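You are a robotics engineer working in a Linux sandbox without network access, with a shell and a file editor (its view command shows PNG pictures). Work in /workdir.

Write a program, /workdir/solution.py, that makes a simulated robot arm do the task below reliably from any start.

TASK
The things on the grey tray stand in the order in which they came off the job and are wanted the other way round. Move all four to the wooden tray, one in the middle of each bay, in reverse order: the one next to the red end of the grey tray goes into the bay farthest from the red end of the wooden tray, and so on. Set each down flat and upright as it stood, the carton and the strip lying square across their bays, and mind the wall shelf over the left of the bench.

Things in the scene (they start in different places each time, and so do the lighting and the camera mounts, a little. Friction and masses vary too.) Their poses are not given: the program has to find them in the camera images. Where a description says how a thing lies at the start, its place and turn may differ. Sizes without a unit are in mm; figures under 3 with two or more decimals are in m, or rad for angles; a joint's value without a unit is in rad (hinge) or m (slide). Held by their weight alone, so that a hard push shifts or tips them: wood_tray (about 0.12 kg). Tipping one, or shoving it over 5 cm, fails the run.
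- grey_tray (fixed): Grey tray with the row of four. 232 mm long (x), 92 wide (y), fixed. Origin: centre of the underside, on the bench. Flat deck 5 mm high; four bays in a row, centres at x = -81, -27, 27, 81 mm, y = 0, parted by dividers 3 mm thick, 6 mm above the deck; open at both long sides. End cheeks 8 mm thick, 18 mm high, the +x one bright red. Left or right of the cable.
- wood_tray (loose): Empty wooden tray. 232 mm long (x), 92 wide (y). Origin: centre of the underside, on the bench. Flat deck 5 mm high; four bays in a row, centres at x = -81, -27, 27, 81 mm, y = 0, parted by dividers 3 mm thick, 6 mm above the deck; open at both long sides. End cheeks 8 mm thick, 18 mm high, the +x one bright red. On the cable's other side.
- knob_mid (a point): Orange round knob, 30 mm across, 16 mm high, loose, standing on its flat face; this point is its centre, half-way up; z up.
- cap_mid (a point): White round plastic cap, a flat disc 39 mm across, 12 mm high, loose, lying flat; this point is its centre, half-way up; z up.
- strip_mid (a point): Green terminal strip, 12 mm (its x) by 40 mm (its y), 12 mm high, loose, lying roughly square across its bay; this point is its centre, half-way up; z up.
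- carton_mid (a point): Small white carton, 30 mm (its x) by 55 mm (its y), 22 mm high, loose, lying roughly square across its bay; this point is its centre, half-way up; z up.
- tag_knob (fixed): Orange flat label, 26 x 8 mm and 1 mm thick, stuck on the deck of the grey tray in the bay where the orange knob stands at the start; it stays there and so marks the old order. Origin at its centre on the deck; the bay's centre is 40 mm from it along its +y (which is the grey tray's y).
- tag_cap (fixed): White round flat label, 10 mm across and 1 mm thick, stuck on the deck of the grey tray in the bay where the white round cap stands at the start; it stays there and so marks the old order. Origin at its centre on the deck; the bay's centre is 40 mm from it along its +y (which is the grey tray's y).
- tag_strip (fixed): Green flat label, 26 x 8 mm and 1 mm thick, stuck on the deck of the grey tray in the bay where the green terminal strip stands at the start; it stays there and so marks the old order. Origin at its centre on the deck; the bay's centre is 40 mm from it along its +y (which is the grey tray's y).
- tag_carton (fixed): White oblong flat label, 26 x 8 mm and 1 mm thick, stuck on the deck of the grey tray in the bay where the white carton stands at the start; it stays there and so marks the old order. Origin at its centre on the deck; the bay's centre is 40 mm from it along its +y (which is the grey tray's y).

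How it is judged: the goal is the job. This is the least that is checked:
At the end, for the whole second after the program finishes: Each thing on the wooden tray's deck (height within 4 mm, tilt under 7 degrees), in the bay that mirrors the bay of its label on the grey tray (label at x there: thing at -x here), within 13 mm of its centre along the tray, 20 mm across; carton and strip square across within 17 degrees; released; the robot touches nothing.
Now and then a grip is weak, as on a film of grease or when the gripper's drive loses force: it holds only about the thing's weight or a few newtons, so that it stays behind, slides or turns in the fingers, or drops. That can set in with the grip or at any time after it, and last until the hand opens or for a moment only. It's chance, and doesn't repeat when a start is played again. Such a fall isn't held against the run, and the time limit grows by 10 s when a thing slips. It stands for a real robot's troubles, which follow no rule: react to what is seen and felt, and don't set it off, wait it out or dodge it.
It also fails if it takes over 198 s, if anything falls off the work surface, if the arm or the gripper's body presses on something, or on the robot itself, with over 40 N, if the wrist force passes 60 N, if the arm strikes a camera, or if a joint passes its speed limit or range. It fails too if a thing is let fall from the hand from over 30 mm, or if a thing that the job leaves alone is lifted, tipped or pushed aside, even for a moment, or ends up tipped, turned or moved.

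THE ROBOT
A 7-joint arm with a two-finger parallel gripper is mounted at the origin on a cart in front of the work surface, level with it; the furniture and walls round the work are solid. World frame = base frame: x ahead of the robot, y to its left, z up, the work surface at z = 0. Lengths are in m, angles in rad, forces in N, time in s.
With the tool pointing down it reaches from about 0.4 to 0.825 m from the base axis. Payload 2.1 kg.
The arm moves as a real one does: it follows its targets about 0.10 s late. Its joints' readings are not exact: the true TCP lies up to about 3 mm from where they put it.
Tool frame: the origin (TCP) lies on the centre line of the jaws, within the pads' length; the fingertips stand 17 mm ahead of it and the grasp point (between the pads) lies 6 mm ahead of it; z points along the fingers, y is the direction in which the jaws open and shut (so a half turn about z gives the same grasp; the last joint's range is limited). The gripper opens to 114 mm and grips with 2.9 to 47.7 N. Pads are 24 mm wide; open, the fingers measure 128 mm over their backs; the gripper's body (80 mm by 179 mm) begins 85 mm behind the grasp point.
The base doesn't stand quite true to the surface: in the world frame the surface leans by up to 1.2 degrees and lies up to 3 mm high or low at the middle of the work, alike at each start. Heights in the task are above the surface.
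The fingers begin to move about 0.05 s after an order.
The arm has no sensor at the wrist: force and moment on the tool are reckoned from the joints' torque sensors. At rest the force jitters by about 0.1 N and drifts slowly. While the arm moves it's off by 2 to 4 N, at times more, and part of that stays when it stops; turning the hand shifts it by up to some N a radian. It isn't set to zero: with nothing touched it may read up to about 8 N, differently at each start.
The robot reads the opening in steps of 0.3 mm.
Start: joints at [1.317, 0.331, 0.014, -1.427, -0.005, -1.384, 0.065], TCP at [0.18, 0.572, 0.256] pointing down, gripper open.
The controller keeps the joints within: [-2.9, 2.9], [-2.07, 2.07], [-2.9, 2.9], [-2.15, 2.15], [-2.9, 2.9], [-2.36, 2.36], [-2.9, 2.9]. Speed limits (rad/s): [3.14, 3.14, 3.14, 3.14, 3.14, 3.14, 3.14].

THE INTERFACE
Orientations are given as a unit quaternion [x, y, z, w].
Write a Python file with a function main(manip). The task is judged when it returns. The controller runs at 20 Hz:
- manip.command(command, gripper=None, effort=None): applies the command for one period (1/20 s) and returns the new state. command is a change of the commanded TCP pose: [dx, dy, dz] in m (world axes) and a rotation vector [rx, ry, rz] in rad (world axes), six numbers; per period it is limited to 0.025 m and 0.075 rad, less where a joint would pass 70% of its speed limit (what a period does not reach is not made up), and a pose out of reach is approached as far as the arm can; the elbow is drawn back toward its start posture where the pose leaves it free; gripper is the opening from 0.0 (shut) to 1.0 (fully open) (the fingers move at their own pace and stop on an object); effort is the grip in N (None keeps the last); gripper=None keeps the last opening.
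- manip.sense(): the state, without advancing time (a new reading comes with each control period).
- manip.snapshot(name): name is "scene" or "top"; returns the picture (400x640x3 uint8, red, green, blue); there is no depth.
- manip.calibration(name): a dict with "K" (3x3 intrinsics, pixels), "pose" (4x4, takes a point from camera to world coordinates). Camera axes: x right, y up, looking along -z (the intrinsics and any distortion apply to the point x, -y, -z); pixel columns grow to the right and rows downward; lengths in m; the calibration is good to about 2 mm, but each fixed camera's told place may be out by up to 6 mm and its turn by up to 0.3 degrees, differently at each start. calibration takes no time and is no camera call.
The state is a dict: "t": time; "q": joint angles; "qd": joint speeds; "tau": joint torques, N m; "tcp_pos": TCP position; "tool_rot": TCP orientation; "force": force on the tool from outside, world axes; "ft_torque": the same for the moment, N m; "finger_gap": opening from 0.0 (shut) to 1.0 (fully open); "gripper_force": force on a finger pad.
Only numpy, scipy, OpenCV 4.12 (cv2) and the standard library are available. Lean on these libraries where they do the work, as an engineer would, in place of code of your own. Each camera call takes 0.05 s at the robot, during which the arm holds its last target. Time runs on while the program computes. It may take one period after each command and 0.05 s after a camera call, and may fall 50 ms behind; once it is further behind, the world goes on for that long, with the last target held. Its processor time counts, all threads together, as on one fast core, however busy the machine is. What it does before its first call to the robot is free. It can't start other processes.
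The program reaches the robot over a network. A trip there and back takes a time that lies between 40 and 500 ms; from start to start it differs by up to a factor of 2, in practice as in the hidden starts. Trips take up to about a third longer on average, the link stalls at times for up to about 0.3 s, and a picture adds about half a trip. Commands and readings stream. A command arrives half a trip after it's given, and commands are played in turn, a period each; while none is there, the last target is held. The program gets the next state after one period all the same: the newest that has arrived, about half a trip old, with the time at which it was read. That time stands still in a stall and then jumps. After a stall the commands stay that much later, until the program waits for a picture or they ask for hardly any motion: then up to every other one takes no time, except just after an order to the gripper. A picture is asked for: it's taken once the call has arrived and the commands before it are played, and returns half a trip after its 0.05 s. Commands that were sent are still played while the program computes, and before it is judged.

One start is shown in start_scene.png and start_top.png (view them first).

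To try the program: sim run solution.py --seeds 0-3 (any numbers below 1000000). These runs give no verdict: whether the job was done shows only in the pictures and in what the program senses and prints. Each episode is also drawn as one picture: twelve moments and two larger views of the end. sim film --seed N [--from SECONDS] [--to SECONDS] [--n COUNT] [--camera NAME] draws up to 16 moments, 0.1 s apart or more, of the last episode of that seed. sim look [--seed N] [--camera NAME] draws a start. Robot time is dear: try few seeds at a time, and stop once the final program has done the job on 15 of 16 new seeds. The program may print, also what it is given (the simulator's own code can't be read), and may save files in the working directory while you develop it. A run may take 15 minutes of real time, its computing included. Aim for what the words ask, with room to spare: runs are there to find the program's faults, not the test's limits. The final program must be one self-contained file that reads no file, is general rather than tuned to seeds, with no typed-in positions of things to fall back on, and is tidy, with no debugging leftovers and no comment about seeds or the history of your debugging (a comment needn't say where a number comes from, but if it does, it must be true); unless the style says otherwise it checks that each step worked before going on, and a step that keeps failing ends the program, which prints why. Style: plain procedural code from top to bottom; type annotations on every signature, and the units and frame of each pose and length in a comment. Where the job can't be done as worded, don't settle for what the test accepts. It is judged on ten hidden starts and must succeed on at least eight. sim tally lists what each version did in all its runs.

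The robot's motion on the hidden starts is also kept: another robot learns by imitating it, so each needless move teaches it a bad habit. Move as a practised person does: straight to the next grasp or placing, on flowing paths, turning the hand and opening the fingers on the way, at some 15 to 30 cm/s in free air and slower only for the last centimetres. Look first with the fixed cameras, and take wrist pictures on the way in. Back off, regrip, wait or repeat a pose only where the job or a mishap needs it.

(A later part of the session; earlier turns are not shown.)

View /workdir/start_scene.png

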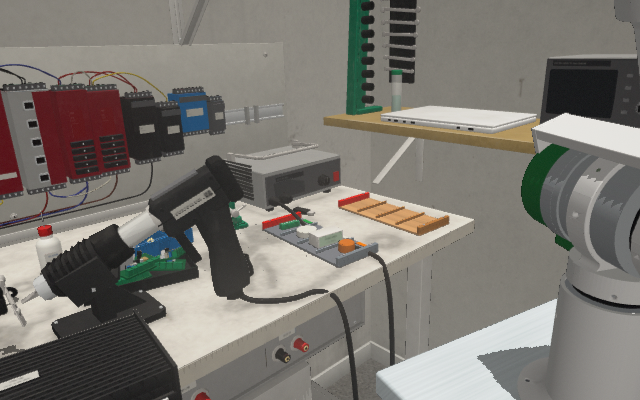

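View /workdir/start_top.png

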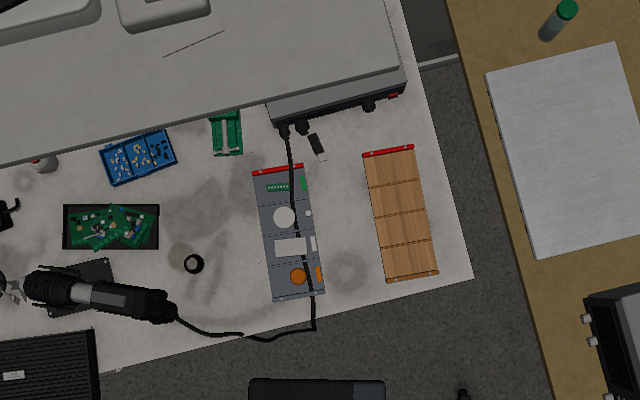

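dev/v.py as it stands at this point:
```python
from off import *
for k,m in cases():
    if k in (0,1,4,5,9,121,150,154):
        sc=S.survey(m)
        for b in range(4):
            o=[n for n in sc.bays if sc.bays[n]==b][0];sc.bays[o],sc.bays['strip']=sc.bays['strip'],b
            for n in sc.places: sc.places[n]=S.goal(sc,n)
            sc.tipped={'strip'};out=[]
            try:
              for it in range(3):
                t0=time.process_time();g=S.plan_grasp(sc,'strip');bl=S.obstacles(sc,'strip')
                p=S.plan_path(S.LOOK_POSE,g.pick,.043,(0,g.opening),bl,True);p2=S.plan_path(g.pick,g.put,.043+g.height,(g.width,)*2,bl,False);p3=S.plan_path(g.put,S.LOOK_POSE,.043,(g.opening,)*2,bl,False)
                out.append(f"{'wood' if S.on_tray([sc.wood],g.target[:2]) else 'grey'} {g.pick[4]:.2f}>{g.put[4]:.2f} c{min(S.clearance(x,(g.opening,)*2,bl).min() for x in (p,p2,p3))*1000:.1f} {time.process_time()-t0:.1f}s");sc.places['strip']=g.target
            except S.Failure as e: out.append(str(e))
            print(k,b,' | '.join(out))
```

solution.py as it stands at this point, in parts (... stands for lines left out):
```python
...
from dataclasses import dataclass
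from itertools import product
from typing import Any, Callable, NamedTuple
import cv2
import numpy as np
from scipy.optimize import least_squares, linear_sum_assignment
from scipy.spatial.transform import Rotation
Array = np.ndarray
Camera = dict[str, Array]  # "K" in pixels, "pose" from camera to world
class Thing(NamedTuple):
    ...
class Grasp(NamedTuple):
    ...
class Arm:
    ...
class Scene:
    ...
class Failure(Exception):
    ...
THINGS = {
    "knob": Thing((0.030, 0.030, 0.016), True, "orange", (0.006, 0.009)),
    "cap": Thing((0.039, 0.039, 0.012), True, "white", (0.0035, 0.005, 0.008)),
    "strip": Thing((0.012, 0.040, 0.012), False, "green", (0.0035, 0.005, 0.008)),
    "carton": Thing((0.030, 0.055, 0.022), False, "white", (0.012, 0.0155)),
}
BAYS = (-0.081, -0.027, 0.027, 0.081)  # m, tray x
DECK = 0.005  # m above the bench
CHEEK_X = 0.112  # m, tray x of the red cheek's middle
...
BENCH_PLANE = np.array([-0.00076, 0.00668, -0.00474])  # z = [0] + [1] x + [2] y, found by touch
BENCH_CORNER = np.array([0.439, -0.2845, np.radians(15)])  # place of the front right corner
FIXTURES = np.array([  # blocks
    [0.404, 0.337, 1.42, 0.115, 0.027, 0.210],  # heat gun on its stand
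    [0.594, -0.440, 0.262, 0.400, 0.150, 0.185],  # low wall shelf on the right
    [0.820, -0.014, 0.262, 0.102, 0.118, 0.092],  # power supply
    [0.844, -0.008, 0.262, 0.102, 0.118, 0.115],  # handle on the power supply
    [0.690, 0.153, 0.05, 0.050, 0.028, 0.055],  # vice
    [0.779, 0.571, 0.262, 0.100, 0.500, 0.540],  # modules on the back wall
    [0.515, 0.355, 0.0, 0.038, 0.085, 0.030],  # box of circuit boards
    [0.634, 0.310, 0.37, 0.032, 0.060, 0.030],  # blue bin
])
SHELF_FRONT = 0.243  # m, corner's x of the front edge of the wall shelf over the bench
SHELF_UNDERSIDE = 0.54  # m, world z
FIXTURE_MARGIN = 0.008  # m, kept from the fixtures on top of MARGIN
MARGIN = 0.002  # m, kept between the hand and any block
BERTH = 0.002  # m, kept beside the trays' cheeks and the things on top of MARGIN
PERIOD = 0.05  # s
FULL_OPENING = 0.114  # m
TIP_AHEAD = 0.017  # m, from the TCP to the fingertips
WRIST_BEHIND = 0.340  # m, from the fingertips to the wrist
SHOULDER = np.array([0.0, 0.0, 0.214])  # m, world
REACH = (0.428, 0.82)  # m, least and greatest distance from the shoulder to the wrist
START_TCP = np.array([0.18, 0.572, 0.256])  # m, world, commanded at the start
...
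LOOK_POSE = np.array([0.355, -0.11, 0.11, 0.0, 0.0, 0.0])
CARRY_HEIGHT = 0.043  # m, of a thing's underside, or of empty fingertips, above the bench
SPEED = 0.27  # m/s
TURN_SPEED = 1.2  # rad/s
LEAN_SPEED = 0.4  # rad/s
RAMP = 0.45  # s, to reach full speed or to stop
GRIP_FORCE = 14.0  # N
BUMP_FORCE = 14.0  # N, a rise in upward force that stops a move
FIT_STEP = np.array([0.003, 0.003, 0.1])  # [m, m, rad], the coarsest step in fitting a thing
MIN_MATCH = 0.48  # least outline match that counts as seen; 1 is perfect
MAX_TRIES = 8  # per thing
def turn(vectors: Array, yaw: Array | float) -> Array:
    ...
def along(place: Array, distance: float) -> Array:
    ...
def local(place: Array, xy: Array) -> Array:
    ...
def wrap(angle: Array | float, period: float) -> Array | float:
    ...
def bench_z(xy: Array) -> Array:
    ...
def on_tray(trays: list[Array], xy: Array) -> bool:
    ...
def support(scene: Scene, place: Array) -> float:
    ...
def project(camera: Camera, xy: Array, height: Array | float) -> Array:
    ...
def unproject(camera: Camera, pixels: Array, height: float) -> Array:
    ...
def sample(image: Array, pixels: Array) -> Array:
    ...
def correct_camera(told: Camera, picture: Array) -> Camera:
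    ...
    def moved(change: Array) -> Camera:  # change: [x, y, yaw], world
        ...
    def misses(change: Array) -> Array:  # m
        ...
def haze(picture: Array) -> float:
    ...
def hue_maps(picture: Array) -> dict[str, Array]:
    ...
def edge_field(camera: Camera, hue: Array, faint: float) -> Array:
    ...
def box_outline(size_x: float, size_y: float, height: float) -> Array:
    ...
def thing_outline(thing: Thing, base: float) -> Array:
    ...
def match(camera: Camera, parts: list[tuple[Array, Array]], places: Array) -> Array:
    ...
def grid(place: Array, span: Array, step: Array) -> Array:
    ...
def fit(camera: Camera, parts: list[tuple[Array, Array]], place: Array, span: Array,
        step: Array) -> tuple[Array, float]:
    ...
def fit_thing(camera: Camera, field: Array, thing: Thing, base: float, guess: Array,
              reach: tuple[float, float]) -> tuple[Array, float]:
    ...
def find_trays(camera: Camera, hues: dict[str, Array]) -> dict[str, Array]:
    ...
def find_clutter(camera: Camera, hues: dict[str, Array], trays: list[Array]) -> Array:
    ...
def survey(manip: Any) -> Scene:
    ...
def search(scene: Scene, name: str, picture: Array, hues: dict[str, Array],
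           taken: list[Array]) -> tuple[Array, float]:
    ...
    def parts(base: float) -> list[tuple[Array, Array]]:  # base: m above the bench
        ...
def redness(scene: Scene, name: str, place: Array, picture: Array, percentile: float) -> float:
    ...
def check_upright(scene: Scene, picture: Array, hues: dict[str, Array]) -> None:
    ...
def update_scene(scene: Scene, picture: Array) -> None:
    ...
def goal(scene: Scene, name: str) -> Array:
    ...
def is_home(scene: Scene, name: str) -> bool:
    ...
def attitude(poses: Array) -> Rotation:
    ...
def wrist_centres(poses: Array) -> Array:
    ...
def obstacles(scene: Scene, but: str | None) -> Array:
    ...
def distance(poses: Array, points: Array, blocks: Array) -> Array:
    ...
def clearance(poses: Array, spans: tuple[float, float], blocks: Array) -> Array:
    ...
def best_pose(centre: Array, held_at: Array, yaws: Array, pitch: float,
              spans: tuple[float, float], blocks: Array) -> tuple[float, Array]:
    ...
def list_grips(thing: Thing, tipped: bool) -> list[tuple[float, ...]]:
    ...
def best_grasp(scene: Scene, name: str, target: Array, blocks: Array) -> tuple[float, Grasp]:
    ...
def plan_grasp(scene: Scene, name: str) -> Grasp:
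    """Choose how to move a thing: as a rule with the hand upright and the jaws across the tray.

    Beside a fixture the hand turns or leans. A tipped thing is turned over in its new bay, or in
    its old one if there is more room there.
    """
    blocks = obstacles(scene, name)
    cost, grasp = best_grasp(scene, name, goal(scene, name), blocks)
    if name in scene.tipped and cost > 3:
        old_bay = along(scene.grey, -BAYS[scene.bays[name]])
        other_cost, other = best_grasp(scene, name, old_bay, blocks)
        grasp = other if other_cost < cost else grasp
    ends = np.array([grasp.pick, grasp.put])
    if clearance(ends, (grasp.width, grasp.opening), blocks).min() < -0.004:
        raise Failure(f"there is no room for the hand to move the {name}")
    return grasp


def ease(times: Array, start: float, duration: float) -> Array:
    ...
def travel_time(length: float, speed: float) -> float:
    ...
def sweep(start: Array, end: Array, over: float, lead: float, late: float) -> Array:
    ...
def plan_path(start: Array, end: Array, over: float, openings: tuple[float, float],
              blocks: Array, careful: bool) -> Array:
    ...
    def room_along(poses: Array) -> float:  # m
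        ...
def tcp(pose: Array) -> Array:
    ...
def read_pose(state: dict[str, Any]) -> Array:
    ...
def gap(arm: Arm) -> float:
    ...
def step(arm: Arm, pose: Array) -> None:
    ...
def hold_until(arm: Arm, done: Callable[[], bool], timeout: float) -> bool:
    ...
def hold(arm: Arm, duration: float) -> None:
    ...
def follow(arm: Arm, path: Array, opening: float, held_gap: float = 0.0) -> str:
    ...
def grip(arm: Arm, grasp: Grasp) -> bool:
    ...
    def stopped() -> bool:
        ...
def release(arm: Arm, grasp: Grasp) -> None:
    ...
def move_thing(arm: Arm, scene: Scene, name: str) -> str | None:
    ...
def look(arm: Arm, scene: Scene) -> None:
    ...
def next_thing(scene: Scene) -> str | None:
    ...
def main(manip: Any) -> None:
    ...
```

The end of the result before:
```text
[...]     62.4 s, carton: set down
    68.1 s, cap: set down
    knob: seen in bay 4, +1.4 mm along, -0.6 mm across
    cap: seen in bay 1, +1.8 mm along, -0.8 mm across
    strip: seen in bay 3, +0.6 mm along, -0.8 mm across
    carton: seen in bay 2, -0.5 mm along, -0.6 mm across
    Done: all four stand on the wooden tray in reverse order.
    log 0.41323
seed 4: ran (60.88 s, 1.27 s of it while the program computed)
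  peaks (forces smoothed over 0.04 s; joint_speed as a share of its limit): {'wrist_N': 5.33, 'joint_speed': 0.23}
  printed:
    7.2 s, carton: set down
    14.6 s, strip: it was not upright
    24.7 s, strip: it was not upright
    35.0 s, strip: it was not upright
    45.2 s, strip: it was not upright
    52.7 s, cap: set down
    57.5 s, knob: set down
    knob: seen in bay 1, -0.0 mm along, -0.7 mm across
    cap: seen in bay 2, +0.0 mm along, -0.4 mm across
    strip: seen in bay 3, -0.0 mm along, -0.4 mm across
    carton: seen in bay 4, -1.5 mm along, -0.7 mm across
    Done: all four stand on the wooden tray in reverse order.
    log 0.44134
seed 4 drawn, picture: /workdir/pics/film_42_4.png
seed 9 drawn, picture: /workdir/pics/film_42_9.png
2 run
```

```bash
cd /workdir; sed -i 's/if name in scene.tipped and cost > 3:/if name in scene.tipped and cost > 0.8:/' solution.py; cd dev; python3 v.py | grep -E "^(9|1) |there"; cd ..; sim run solution.py --seeds 2001-2008
```

```text
1 0 grey 1.05>0.00 c3.3 2.1s | grey 0.35>-0.70 c1.8 2.0s | grey 0.35>-0.70 c1.8 2.0s
1 1 grey 0.80>-0.25 c2.1 2.0s | grey 0.50>-0.55 c2.7 1.7s | grey 0.50>-0.55 c2.7 1.7s
1 2 grey 0.60>-0.45 c3.4 1.9s | grey 0.80>-0.25 c2.1 1.4s | grey 0.80>-0.25 c2.1 1.4s
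1 3 grey 0.00>0.00 c3.2 2.3s | wood 0.80>-0.25 c2.2 0.1s | grey 0.00>0.00 c3.2 2.3s
9 0 grey 1.05>0.00 c2.3 1.2s | grey 0.35>-0.70 c0.4 2.7s | grey 0.35>-0.70 c0.4 2.6s
9 1 grey 0.80>-0.25 c2.1 1.6s | grey 0.50>-0.55 c2.7 1.7s | grey 0.50>-0.55 c2.7 1.7s
9 2 grey 0.60>-0.45 c3.4 1.8s | grey 0.60>-0.45 c3.4 1.9s | grey 0.60>-0.45 c3.4 1.8s
9 3 grey 0.00>0.00 c3.2 2.2s | wood 0.80>-0.25 c2.1 0.1s | grey 0.00>0.00 c3.2 2.2s
seed 2001: ran (25.62 s, 0.14 s of it while the program computed)
  peaks (forces smoothed over 0.04 s; joint_speed as a share of its limit): {'wrist_N': 4.47, 'joint_speed': 0.33}
  printed:
    7.7 s, knob: set down
    12.7 s, strip: set down
    17.3 s, cap: set down
    22.3 s, carton: set down
    knob: seen in bay 4, +0.5 mm along, -1.1 mm across
    cap: seen in bay 2, +0.9 mm along, -0.7 mm across
    strip: seen in bay 3, +0.9 mm along, +0.1 mm across
    carton: seen in bay 1, +0.9 mm along, -0.6 mm across
    Done: all four stand on the wooden tray in reverse order.
seed 2002: ran (33.7 s, 0.83 s of it while the program computed)
  peaks (forces smoothed over 0.04 s; joint_speed as a share of its limit): {'wrist_N': 10.07, 'joint_speed': 0.5}
  printed:
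    7.5 s, knob: set down
    12.5 s, strip: set down
    16.0 s, carton: it slipped out of the fingers
    24.0 s, carton: set down
    30.3 s, cap: set down
    knob: seen in bay 4, +1.1 mm along, -1.9 mm across
    cap: seen in bay 1, +2.7 mm along, +0.6 mm across
    strip: seen in bay 3, +1.1 mm along, -0.5 mm across
    carton: seen in bay 2, -0.7 mm along, -1.2 mm across
    Done: all four stand on the wooden tray in reverse order.
seed 2003: ran (30.82 s, 0.53 s of it while the program computed)
  peaks (forces smoothed over 0.04 s; joint_speed as a share of its limit): {'wrist_N': 4.48, 'joint_speed': 0.52}
  printed:
    8.4 s, strip: set down
    14.3 s, cap: set down
    20.2 s, carton: set down
    27.2 s, knob: set down
    knob: seen in bay 1, +0.7 mm along, +1.5 mm across
    cap: seen in bay 3, +0.7 mm along, -0.8 mm across
    strip: seen in bay 4, +1.8 mm along, -0.9 mm across
    carton: seen in bay 2, -1.6 mm along, -0.4 mm across
    Done: all four stand on the wooden tray in reverse order.
seed 2004: ran (29.46 s, 0.22 s of it while the program computed)
  peaks (forces smoothed over 0.04 s; joint_speed as a share of its limit): {'wrist_N': 14.66, 'joint_speed': 0.35}
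  printed:
    6.0 s, strip: it slipped out of the fingers
    12.3 s, strip: set down
    17.0 s, carton: set down
    21.6 s, cap: set down
    26.5 s, knob: set down
    knob: seen in bay 1, +0.7 mm along, +0.5 mm across
    cap: seen in bay 2, +1.9 mm along, +0.8 mm across
    strip: seen in bay 4, +0.8 mm along, +1.2 mm across
    carton: seen in bay 3, +0.7 mm along, +0.1 mm across
    Done: all four stand on the wooden tray in reverse order.
seed 2005: ran (22.7 s, 0.18 s of it while the program computed)
  peaks (forces smoothed over 0.04 s; joint_speed as a share of its limit): {'wrist_N': 5.65, 'joint_speed': 0.23}
  printed:
    6.9 s, cap: set down
    11.1 s, carton: set down
    15.3 s, knob: set down
    19.8 s, strip: set down
    knob: seen in bay 2, -0.3 mm along, +0.7 mm across
    cap: seen in bay 4, -0.7 mm along, -0.0 mm across
    strip: seen in bay 1, -0.3 mm along, +0.4 mm across
    carton: seen in bay 3, -0.7 mm along, +0.4 mm across
    Done: all four stand on the wooden tray in reverse order.
seed 2006: ran (24.11 s, 0.14 s of it while the program computed)
  peaks (forces smoothed over 0.04 s; joint_speed as a share of its limit): {'wrist_N': 12.64, 'joint_speed': 0.22}
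  printed:
    7.2 s, strip: set down
    11.8 s, knob: set down
    16.2 s, cap: set down
    21.0 s, carton: set down
    knob: seen in bay 3, +0.7 mm along, +0.2 mm across
    cap: seen in bay 2, -0.4 mm along, +0.5 mm across
    strip: seen in bay 4, -0.0 mm along, +0.2 mm across
    carton: seen in bay 1, +0.4 mm along, +0.8 mm across
    Done: all four stand on the wooden tray in reverse order.
seed 2007: ran (29.83 s, 0.09 s of it while the program computed)
  peaks (forces smoothed over 0.04 s; joint_speed as a share of its limit): {'wrist_N': 4.95, 'joint_speed': 0.24}
  printed:
    7.3 s, carton: set down
    10.3 s, knob: it slipped out of the fingers
    16.7 s, knob: set down
    21.4 s, cap: set down
    26.5 s, strip: set down
    knob: seen in bay 3, +1.0 mm along, -1.7 mm across
    cap: seen in bay 2, +0.3 mm along, -1.0 mm across
    strip: seen in bay 1, +0.7 mm along, -1.1 mm across
    carton: seen in bay 4, +0.9 mm along, -1.5 mm across
    Done: all four stand on the wooden tray in reverse order.
seed 2008: ran (25.9 s, 0.25 s of it while the program computed)
  peaks (forces smoothed over 0.04 s; joint_speed as a share of its limit): {'wrist_N': 5.87, 'joint_speed': 0.23}
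  printed:
    8.0 s, knob: set down
    12.8 s, cap: set down
    17.6 s, carton: set down
    22.6 s, strip: set down
    cap: seen in bay 3, +0.4 mm along, -0.7 mm across
    strip: seen in bay 1, +0.7 mm along, -0.7 mm across
    carton: seen in bay 2, +1.1 mm along, -0.7 mm across
    knob: seen in bay 4, -0.5 mm along, -3.3 mm across
    Done: all four stand on the wooden tray in reverse order.
seed 2001 drawn, picture: /workdir/pics/film_50_2001.png
seed 2002 drawn, picture: /workdir/pics/film_50_2002.png
seed 2003 drawn, picture: /workdir/pics/film_50_2003.png
seed 2004 drawn, picture: /workdir/pics/film_50_2004.png
seed 2005 drawn, picture: /workdir/pics/film_50_2005.png
seed 2006 drawn, picture: /workdir/pics/film_50_2006.png
seed 2007 drawn, picture: /workdir/pics/film_50_2007.png
seed 2008 drawn, picture: /workdir/pics/film_50_2008.png
8 run
```

```bash
cd /workdir; sim run solution.py --seeds 2009-2016 | grep -v drawn; python3 - <<'E'
import cv2,glob,numpy as np
t=[]
for s in range(2001,2017):
    im=cv2.imread(sorted(glob.glob(f'pics/film_*_{s}.png'))[-1])
    a=cv2.resize(im[775:1065,110:470],None,fx=1.35,fy=1.35,interpolation=cv2.INTER_CUBIC);cv2.putText(a,str(s),(4,20),0,.7,(0,255,255),2)
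    b=cv2.resize(im[865:1015,760:1030],(a.shape[1],270),interpolation=cv2.INTER_CUBIC);t.append(np.vstack([a,b]))
for k in(0,1): cv2.imwrite(f'pics/end{k}.png',np.vstack([np.hstack(t[8*k+i:8*k+i+4]) for i in(0,4)]))
E
```

View /workdir/pics/end0.png

View /workdir/pics/end1.png

```text
seed 2009: ran (22.87 s, 0.16 s of it while the program computed)
  peaks (forces smoothed over 0.04 s; joint_speed as a share of its limit): {'wrist_N': 15.83, 'joint_speed': 0.21}
  printed:
    7.0 s, strip: set down
    11.4 s, cap: set down
    15.6 s, carton: set down
    20.0 s, knob: set down
    knob: seen in bay 1, +0.1 mm along, +0.2 mm across
    cap: seen in bay 3, +2.0 mm along, +1.1 mm across
    strip: seen in bay 4, -0.3 mm along, -0.8 mm across
    carton: seen in bay 2, +0.1 mm along, +0.6 mm across
    Done: all four stand on the wooden tray in reverse order.
seed 2010: ran (28.84 s, 0.72 s of it while the program computed)
  peaks (forces smoothed over 0.04 s; joint_speed as a share of its limit): {'wrist_N': 3.0, 'joint_speed': 0.23}
  printed:
    8.1 s, knob: set down
    14.0 s, carton: set down
    19.9 s, cap: set down
    25.7 s, strip: set down
    knob: seen in bay 4, +0.2 mm along, +0.2 mm across
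    cap: seen in bay 2, -1.3 mm along, +0.8 mm across
    strip: seen in bay 1, -1.3 mm along, +0.9 mm across
    carton: seen in bay 3, -0.2 mm along, +0.3 mm across
    Done: all four stand on the wooden tray in reverse order.
seed 2011: ran (23.52 s, 0.16 s of it while the program computed)
  peaks (forces smoothed over 0.04 s; joint_speed as a share of its limit): {'wrist_N': 4.69, 'joint_speed': 0.22}
  printed:
    7.1 s, carton: set down
    11.5 s, knob: set down
    15.9 s, strip: set down
    20.6 s, cap: set down
    knob: seen in bay 3, +0.8 mm along, -0.4 mm across
    cap: seen in bay 1, +1.1 mm along, -0.8 mm across
    strip: seen in bay 2, +0.7 mm along, +0.0 mm across
    carton: seen in bay 4, +1.1 mm along, -0.7 mm across
    Done: all four stand on the wooden tray in reverse order.
seed 2012: ran (33.42 s, 0.15 s of it while the program computed)
  peaks (forces smoothed over 0.04 s; joint_speed as a share of its limit): {'wrist_N': 3.18, 'joint_speed': 0.23}
  printed:
    5.6 s, carton: it slipped out of the fingers
    10.4 s, carton: it slipped out of the fingers
    17.0 s, carton: set down
    21.5 s, knob: set down
    25.6 s, strip: set down
    30.3 s, cap: set down
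    knob: seen in bay 3, -0.0 mm along, +0.8 mm across
    cap: seen in bay 1, -0.8 mm along, +1.1 mm across
    strip: seen in bay 2, -0.4 mm along, +0.8 mm across
    carton: seen in bay 4, +0.4 mm along, +0.8 mm across
    Done: all four stand on the wooden tray in reverse order.
seed 2013: ran (25.03 s, 0.15 s of it while the program computed)
  peaks (forces smoothed over 0.04 s; joint_speed as a share of its limit): {'wrist_N': 5.24, 'joint_speed': 0.23}
  printed:
    7.4 s, strip: set down
    12.3 s, knob: set down
    17.0 s, cap: set down
    21.8 s, carton: set down
    knob: seen in bay 3, +0.4 mm along, -1.1 mm across
    cap: seen in bay 2, +0.4 mm along, -1.1 mm across
    strip: seen in bay 4, -0.0 mm along, -1.9 mm across
    carton: seen in bay 1, +1.9 mm along, -1.1 mm across
    Done: all four stand on the wooden tray in reverse order.
seed 2014: ran (28.68 s, 0.16 s of it while the program computed)
  peaks (forces smoothed over 0.04 s; joint_speed as a share of its limit): {'wrist_N': 5.58, 'joint_speed': 0.22}
  printed:
    7.0 s, strip: set down
    11.6 s, cap: set down
    15.8 s, knob: set down
    18.6 s, carton: it slipped out of the fingers
    25.6 s, carton: set down
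    knob: seen in bay 2, +0.2 mm along, +0.4 mm across
    cap: seen in bay 3, -1.7 mm along, +0.0 mm across
    strip: seen in bay 4, +0.2 mm along, -0.4 mm across
    carton: seen in bay 1, -0.0 mm along, +0.4 mm across
    Done: all four stand on the wooden tray in reverse order.
seed 2015: ran (23.35 s, 0.12 s of it while the program computed)
  peaks (forces smoothed over 0.04 s; joint_speed as a share of its limit): {'wrist_N': 5.86, 'joint_speed': 0.22}
  printed:
    7.2 s, cap: set down
    11.5 s, carton: set down
    15.7 s, strip: set down
    20.1 s, knob: set down
    knob: seen in bay 1, +1.0 mm along, -1.1 mm across
    cap: seen in bay 4, +0.2 mm along, -2.2 mm across
    strip: seen in bay 2, +0.2 mm along, +0.0 mm across
    carton: seen in bay 3, +0.2 mm along, -0.7 mm across
    Done: all four stand on the wooden tray in reverse order.
seed 2016: ran (24.71 s, 0.12 s of it while the program computed)
  peaks (forces smoothed over 0.04 s; joint_speed as a share of its limit): {'wrist_N': 5.1, 'joint_speed': 0.23}
  printed:
    7.6 s, knob: set down
    12.2 s, strip: set down
    16.9 s, carton: set down
    21.8 s, cap: set down
    knob: seen in bay 4, +1.5 mm along, +1.1 mm across
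    cap: seen in bay 1, -0.4 mm along, +1.1 mm across
    strip: seen in bay 3, +0.7 mm along, +0.4 mm across
    carton: seen in bay 2, -0.0 mm along, +0.4 mm across
    Done: all four stand on the wooden tray in reverse order.
8 run
```

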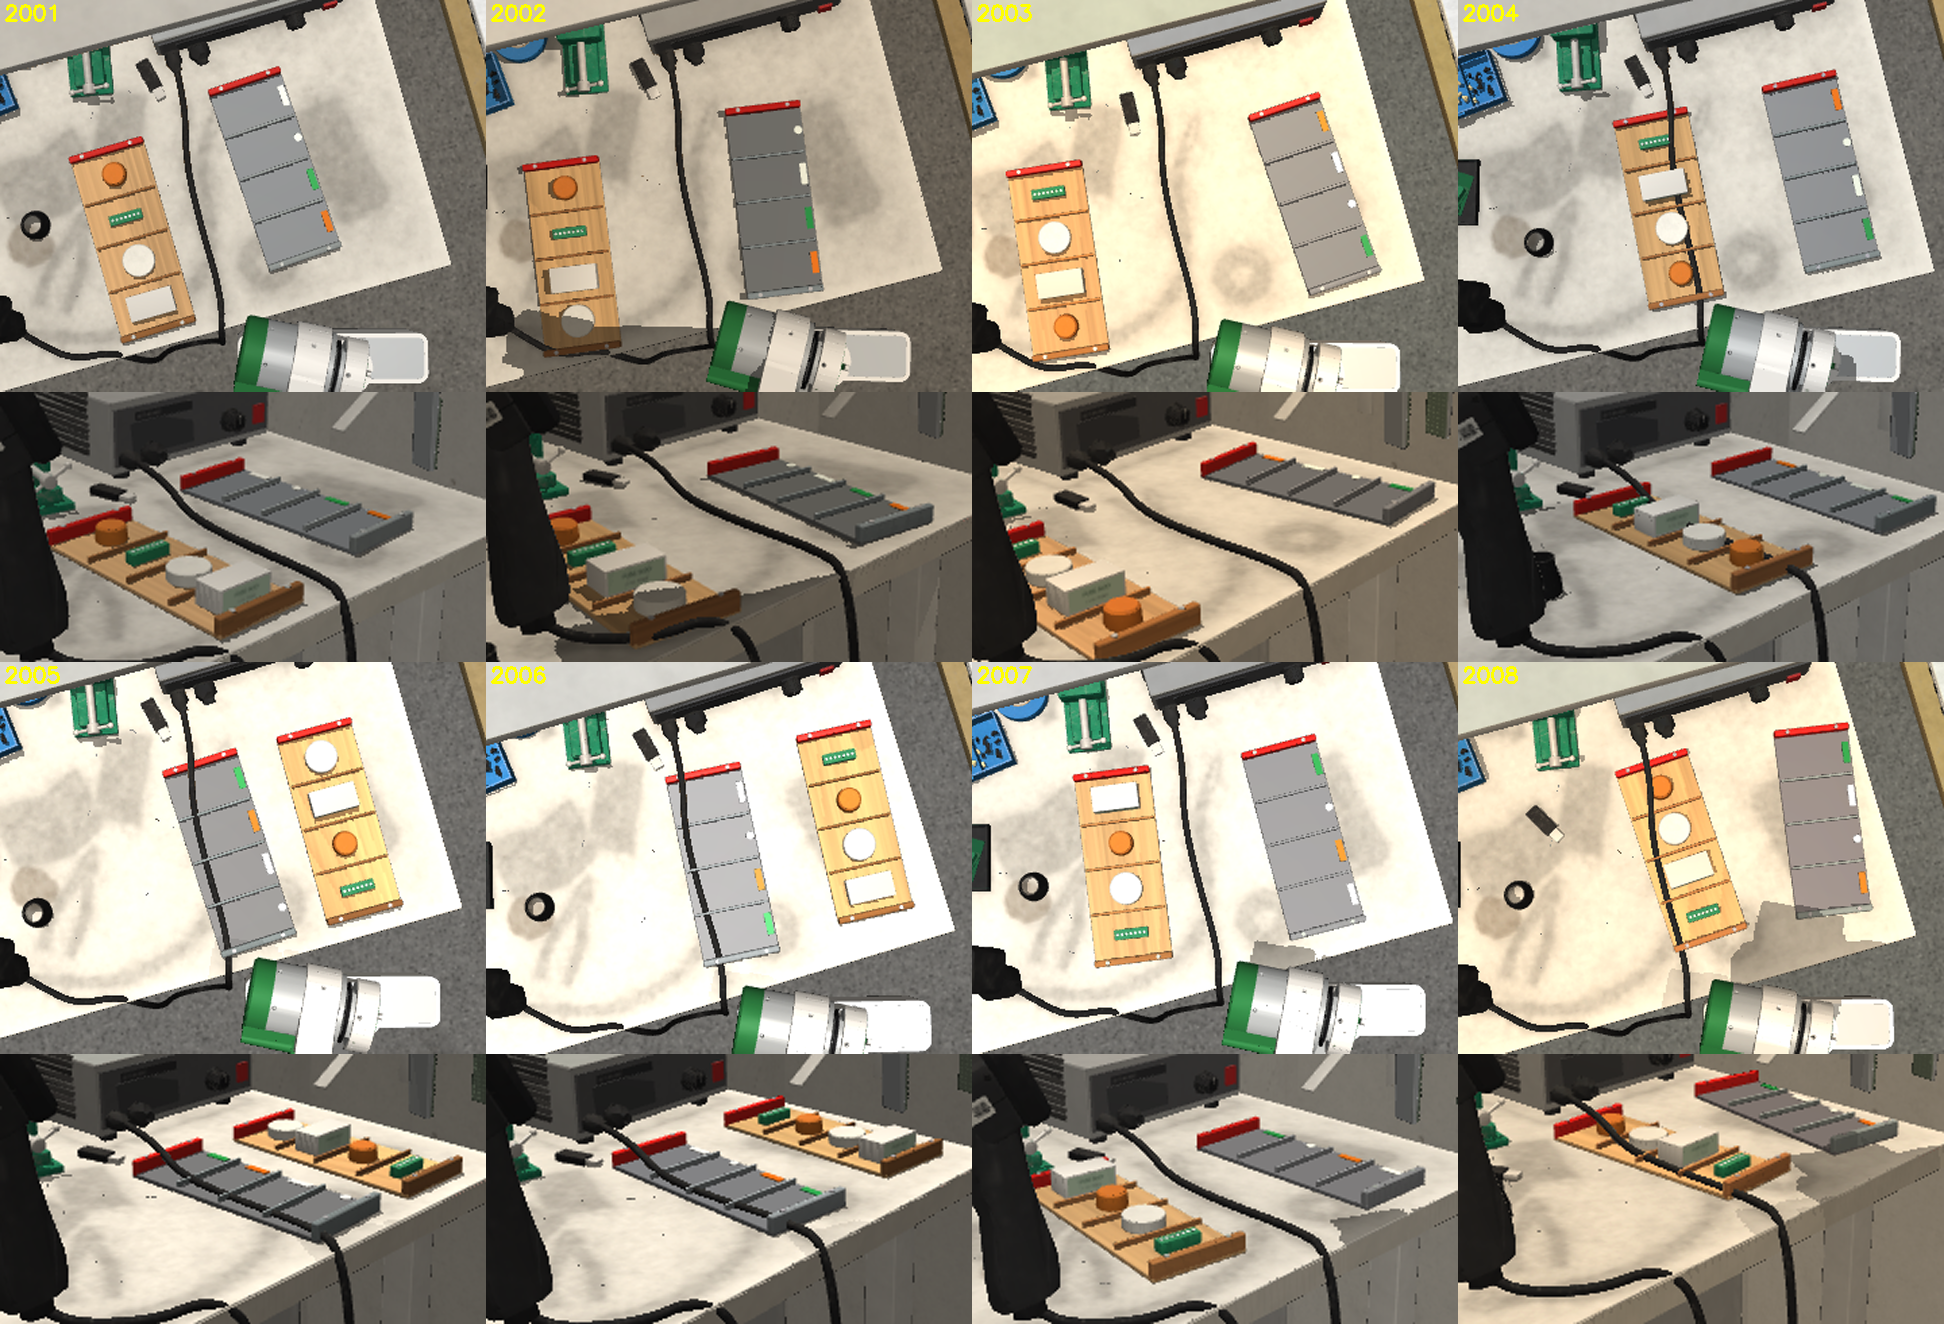

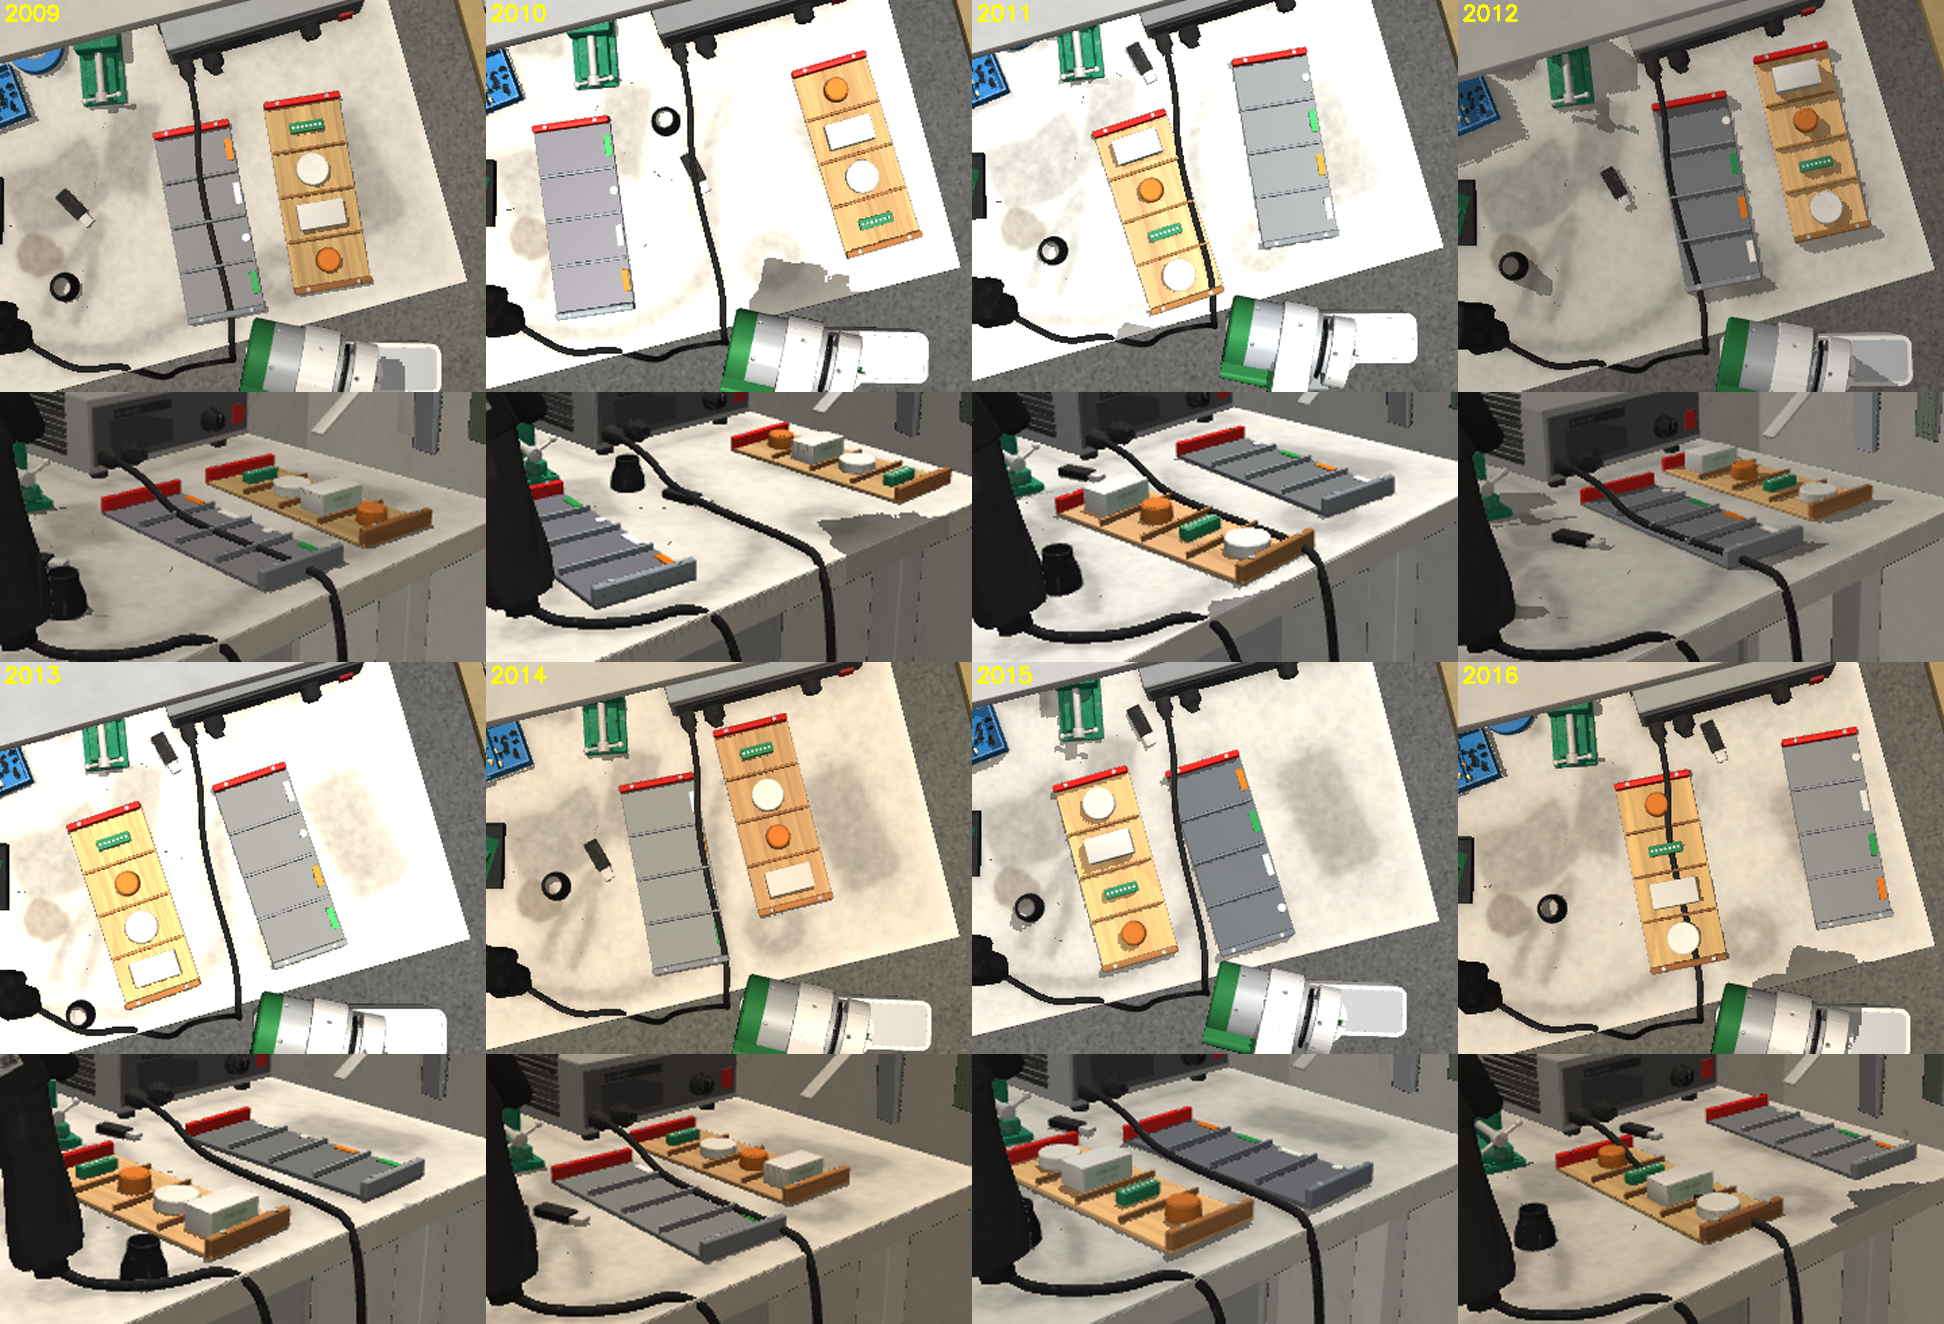

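```bash
cd /workdir; sim tally; grep -niE "seed|pickle|open\(|debug" solution.py; python3 - <<'E'
import ast
t=ast.parse(open('/workdir/solution.py').read())
print([f.name for f in ast.walk(t) if isinstance(f,ast.FunctionDef) and (f.returns is None or any(a.annotation is None for a in f.args.args))])
E
wc -l solution.py
```

```text
versions 1-1: 2 runs
version 2, dev/probe.py: 12 runs, on seeds 0-11; peak wrist force 0 N, highest fall 0 mm, largest shift of a thing to be left alone 0 mm
version 3, dev/ex1.py: 1 runs, on seeds 0; peak wrist force 2 N, highest fall 0 mm, largest shift of a thing to be left alone 0 mm
version 4, dev/ex2.py: 3 runs, on seeds 6-8; peak wrist force 54 N, highest fall 0 mm, largest shift of a thing to be left alone 0 mm
version 5, dev/run.py: 2 runs, on seeds 0-1; peak wrist force 6 N, highest fall 18 mm, largest shift of a thing to be left alone 0 mm
version 6, dev/run.py: 3 runs, on seeds 3-5; peak wrist force 40 N, highest fall 31 mm, largest shift of a thing to be left alone 0 mm
version 7, dev/run.py: 3 runs, on seeds 0,3,5; peak wrist force 6 N, highest fall 1 mm, largest shift of a thing to be left alone 0 mm
version 8, dev/run.py: 4 runs, on seeds 6-9; peak wrist force 46 N, highest fall 31 mm, largest shift of a thing to be left alone 0 mm
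version 9, dev/run.py: 1 runs, on seeds 11; peak wrist force 6 N, highest fall 2 mm, largest shift of a thing to be left alone 0 mm
version 10, dev/run.py: 5 runs, on seeds 121,124,141,150,158; peak wrist force 18 N, highest fall 0 mm, largest shift of a thing to be left alone 0 mm
version 11, dev/run.py: 4 runs, on seeds 5-6,8-9; peak wrist force 20 N, highest fall 31 mm, largest shift of a thing to be left alone 0 mm
version 12, dev/run.py: 2 runs, on seeds 4,9; peak wrist force 5 N, highest fall 1 mm, largest shift of a thing to be left alone 0 mm
version 13, solution.py as it stands: 16 runs, on seeds 2001-2016; peak wrist force 16 N, highest fall 4 mm, largest shift of a thing to be left alone 0 mm
[]
844 solution.py
```

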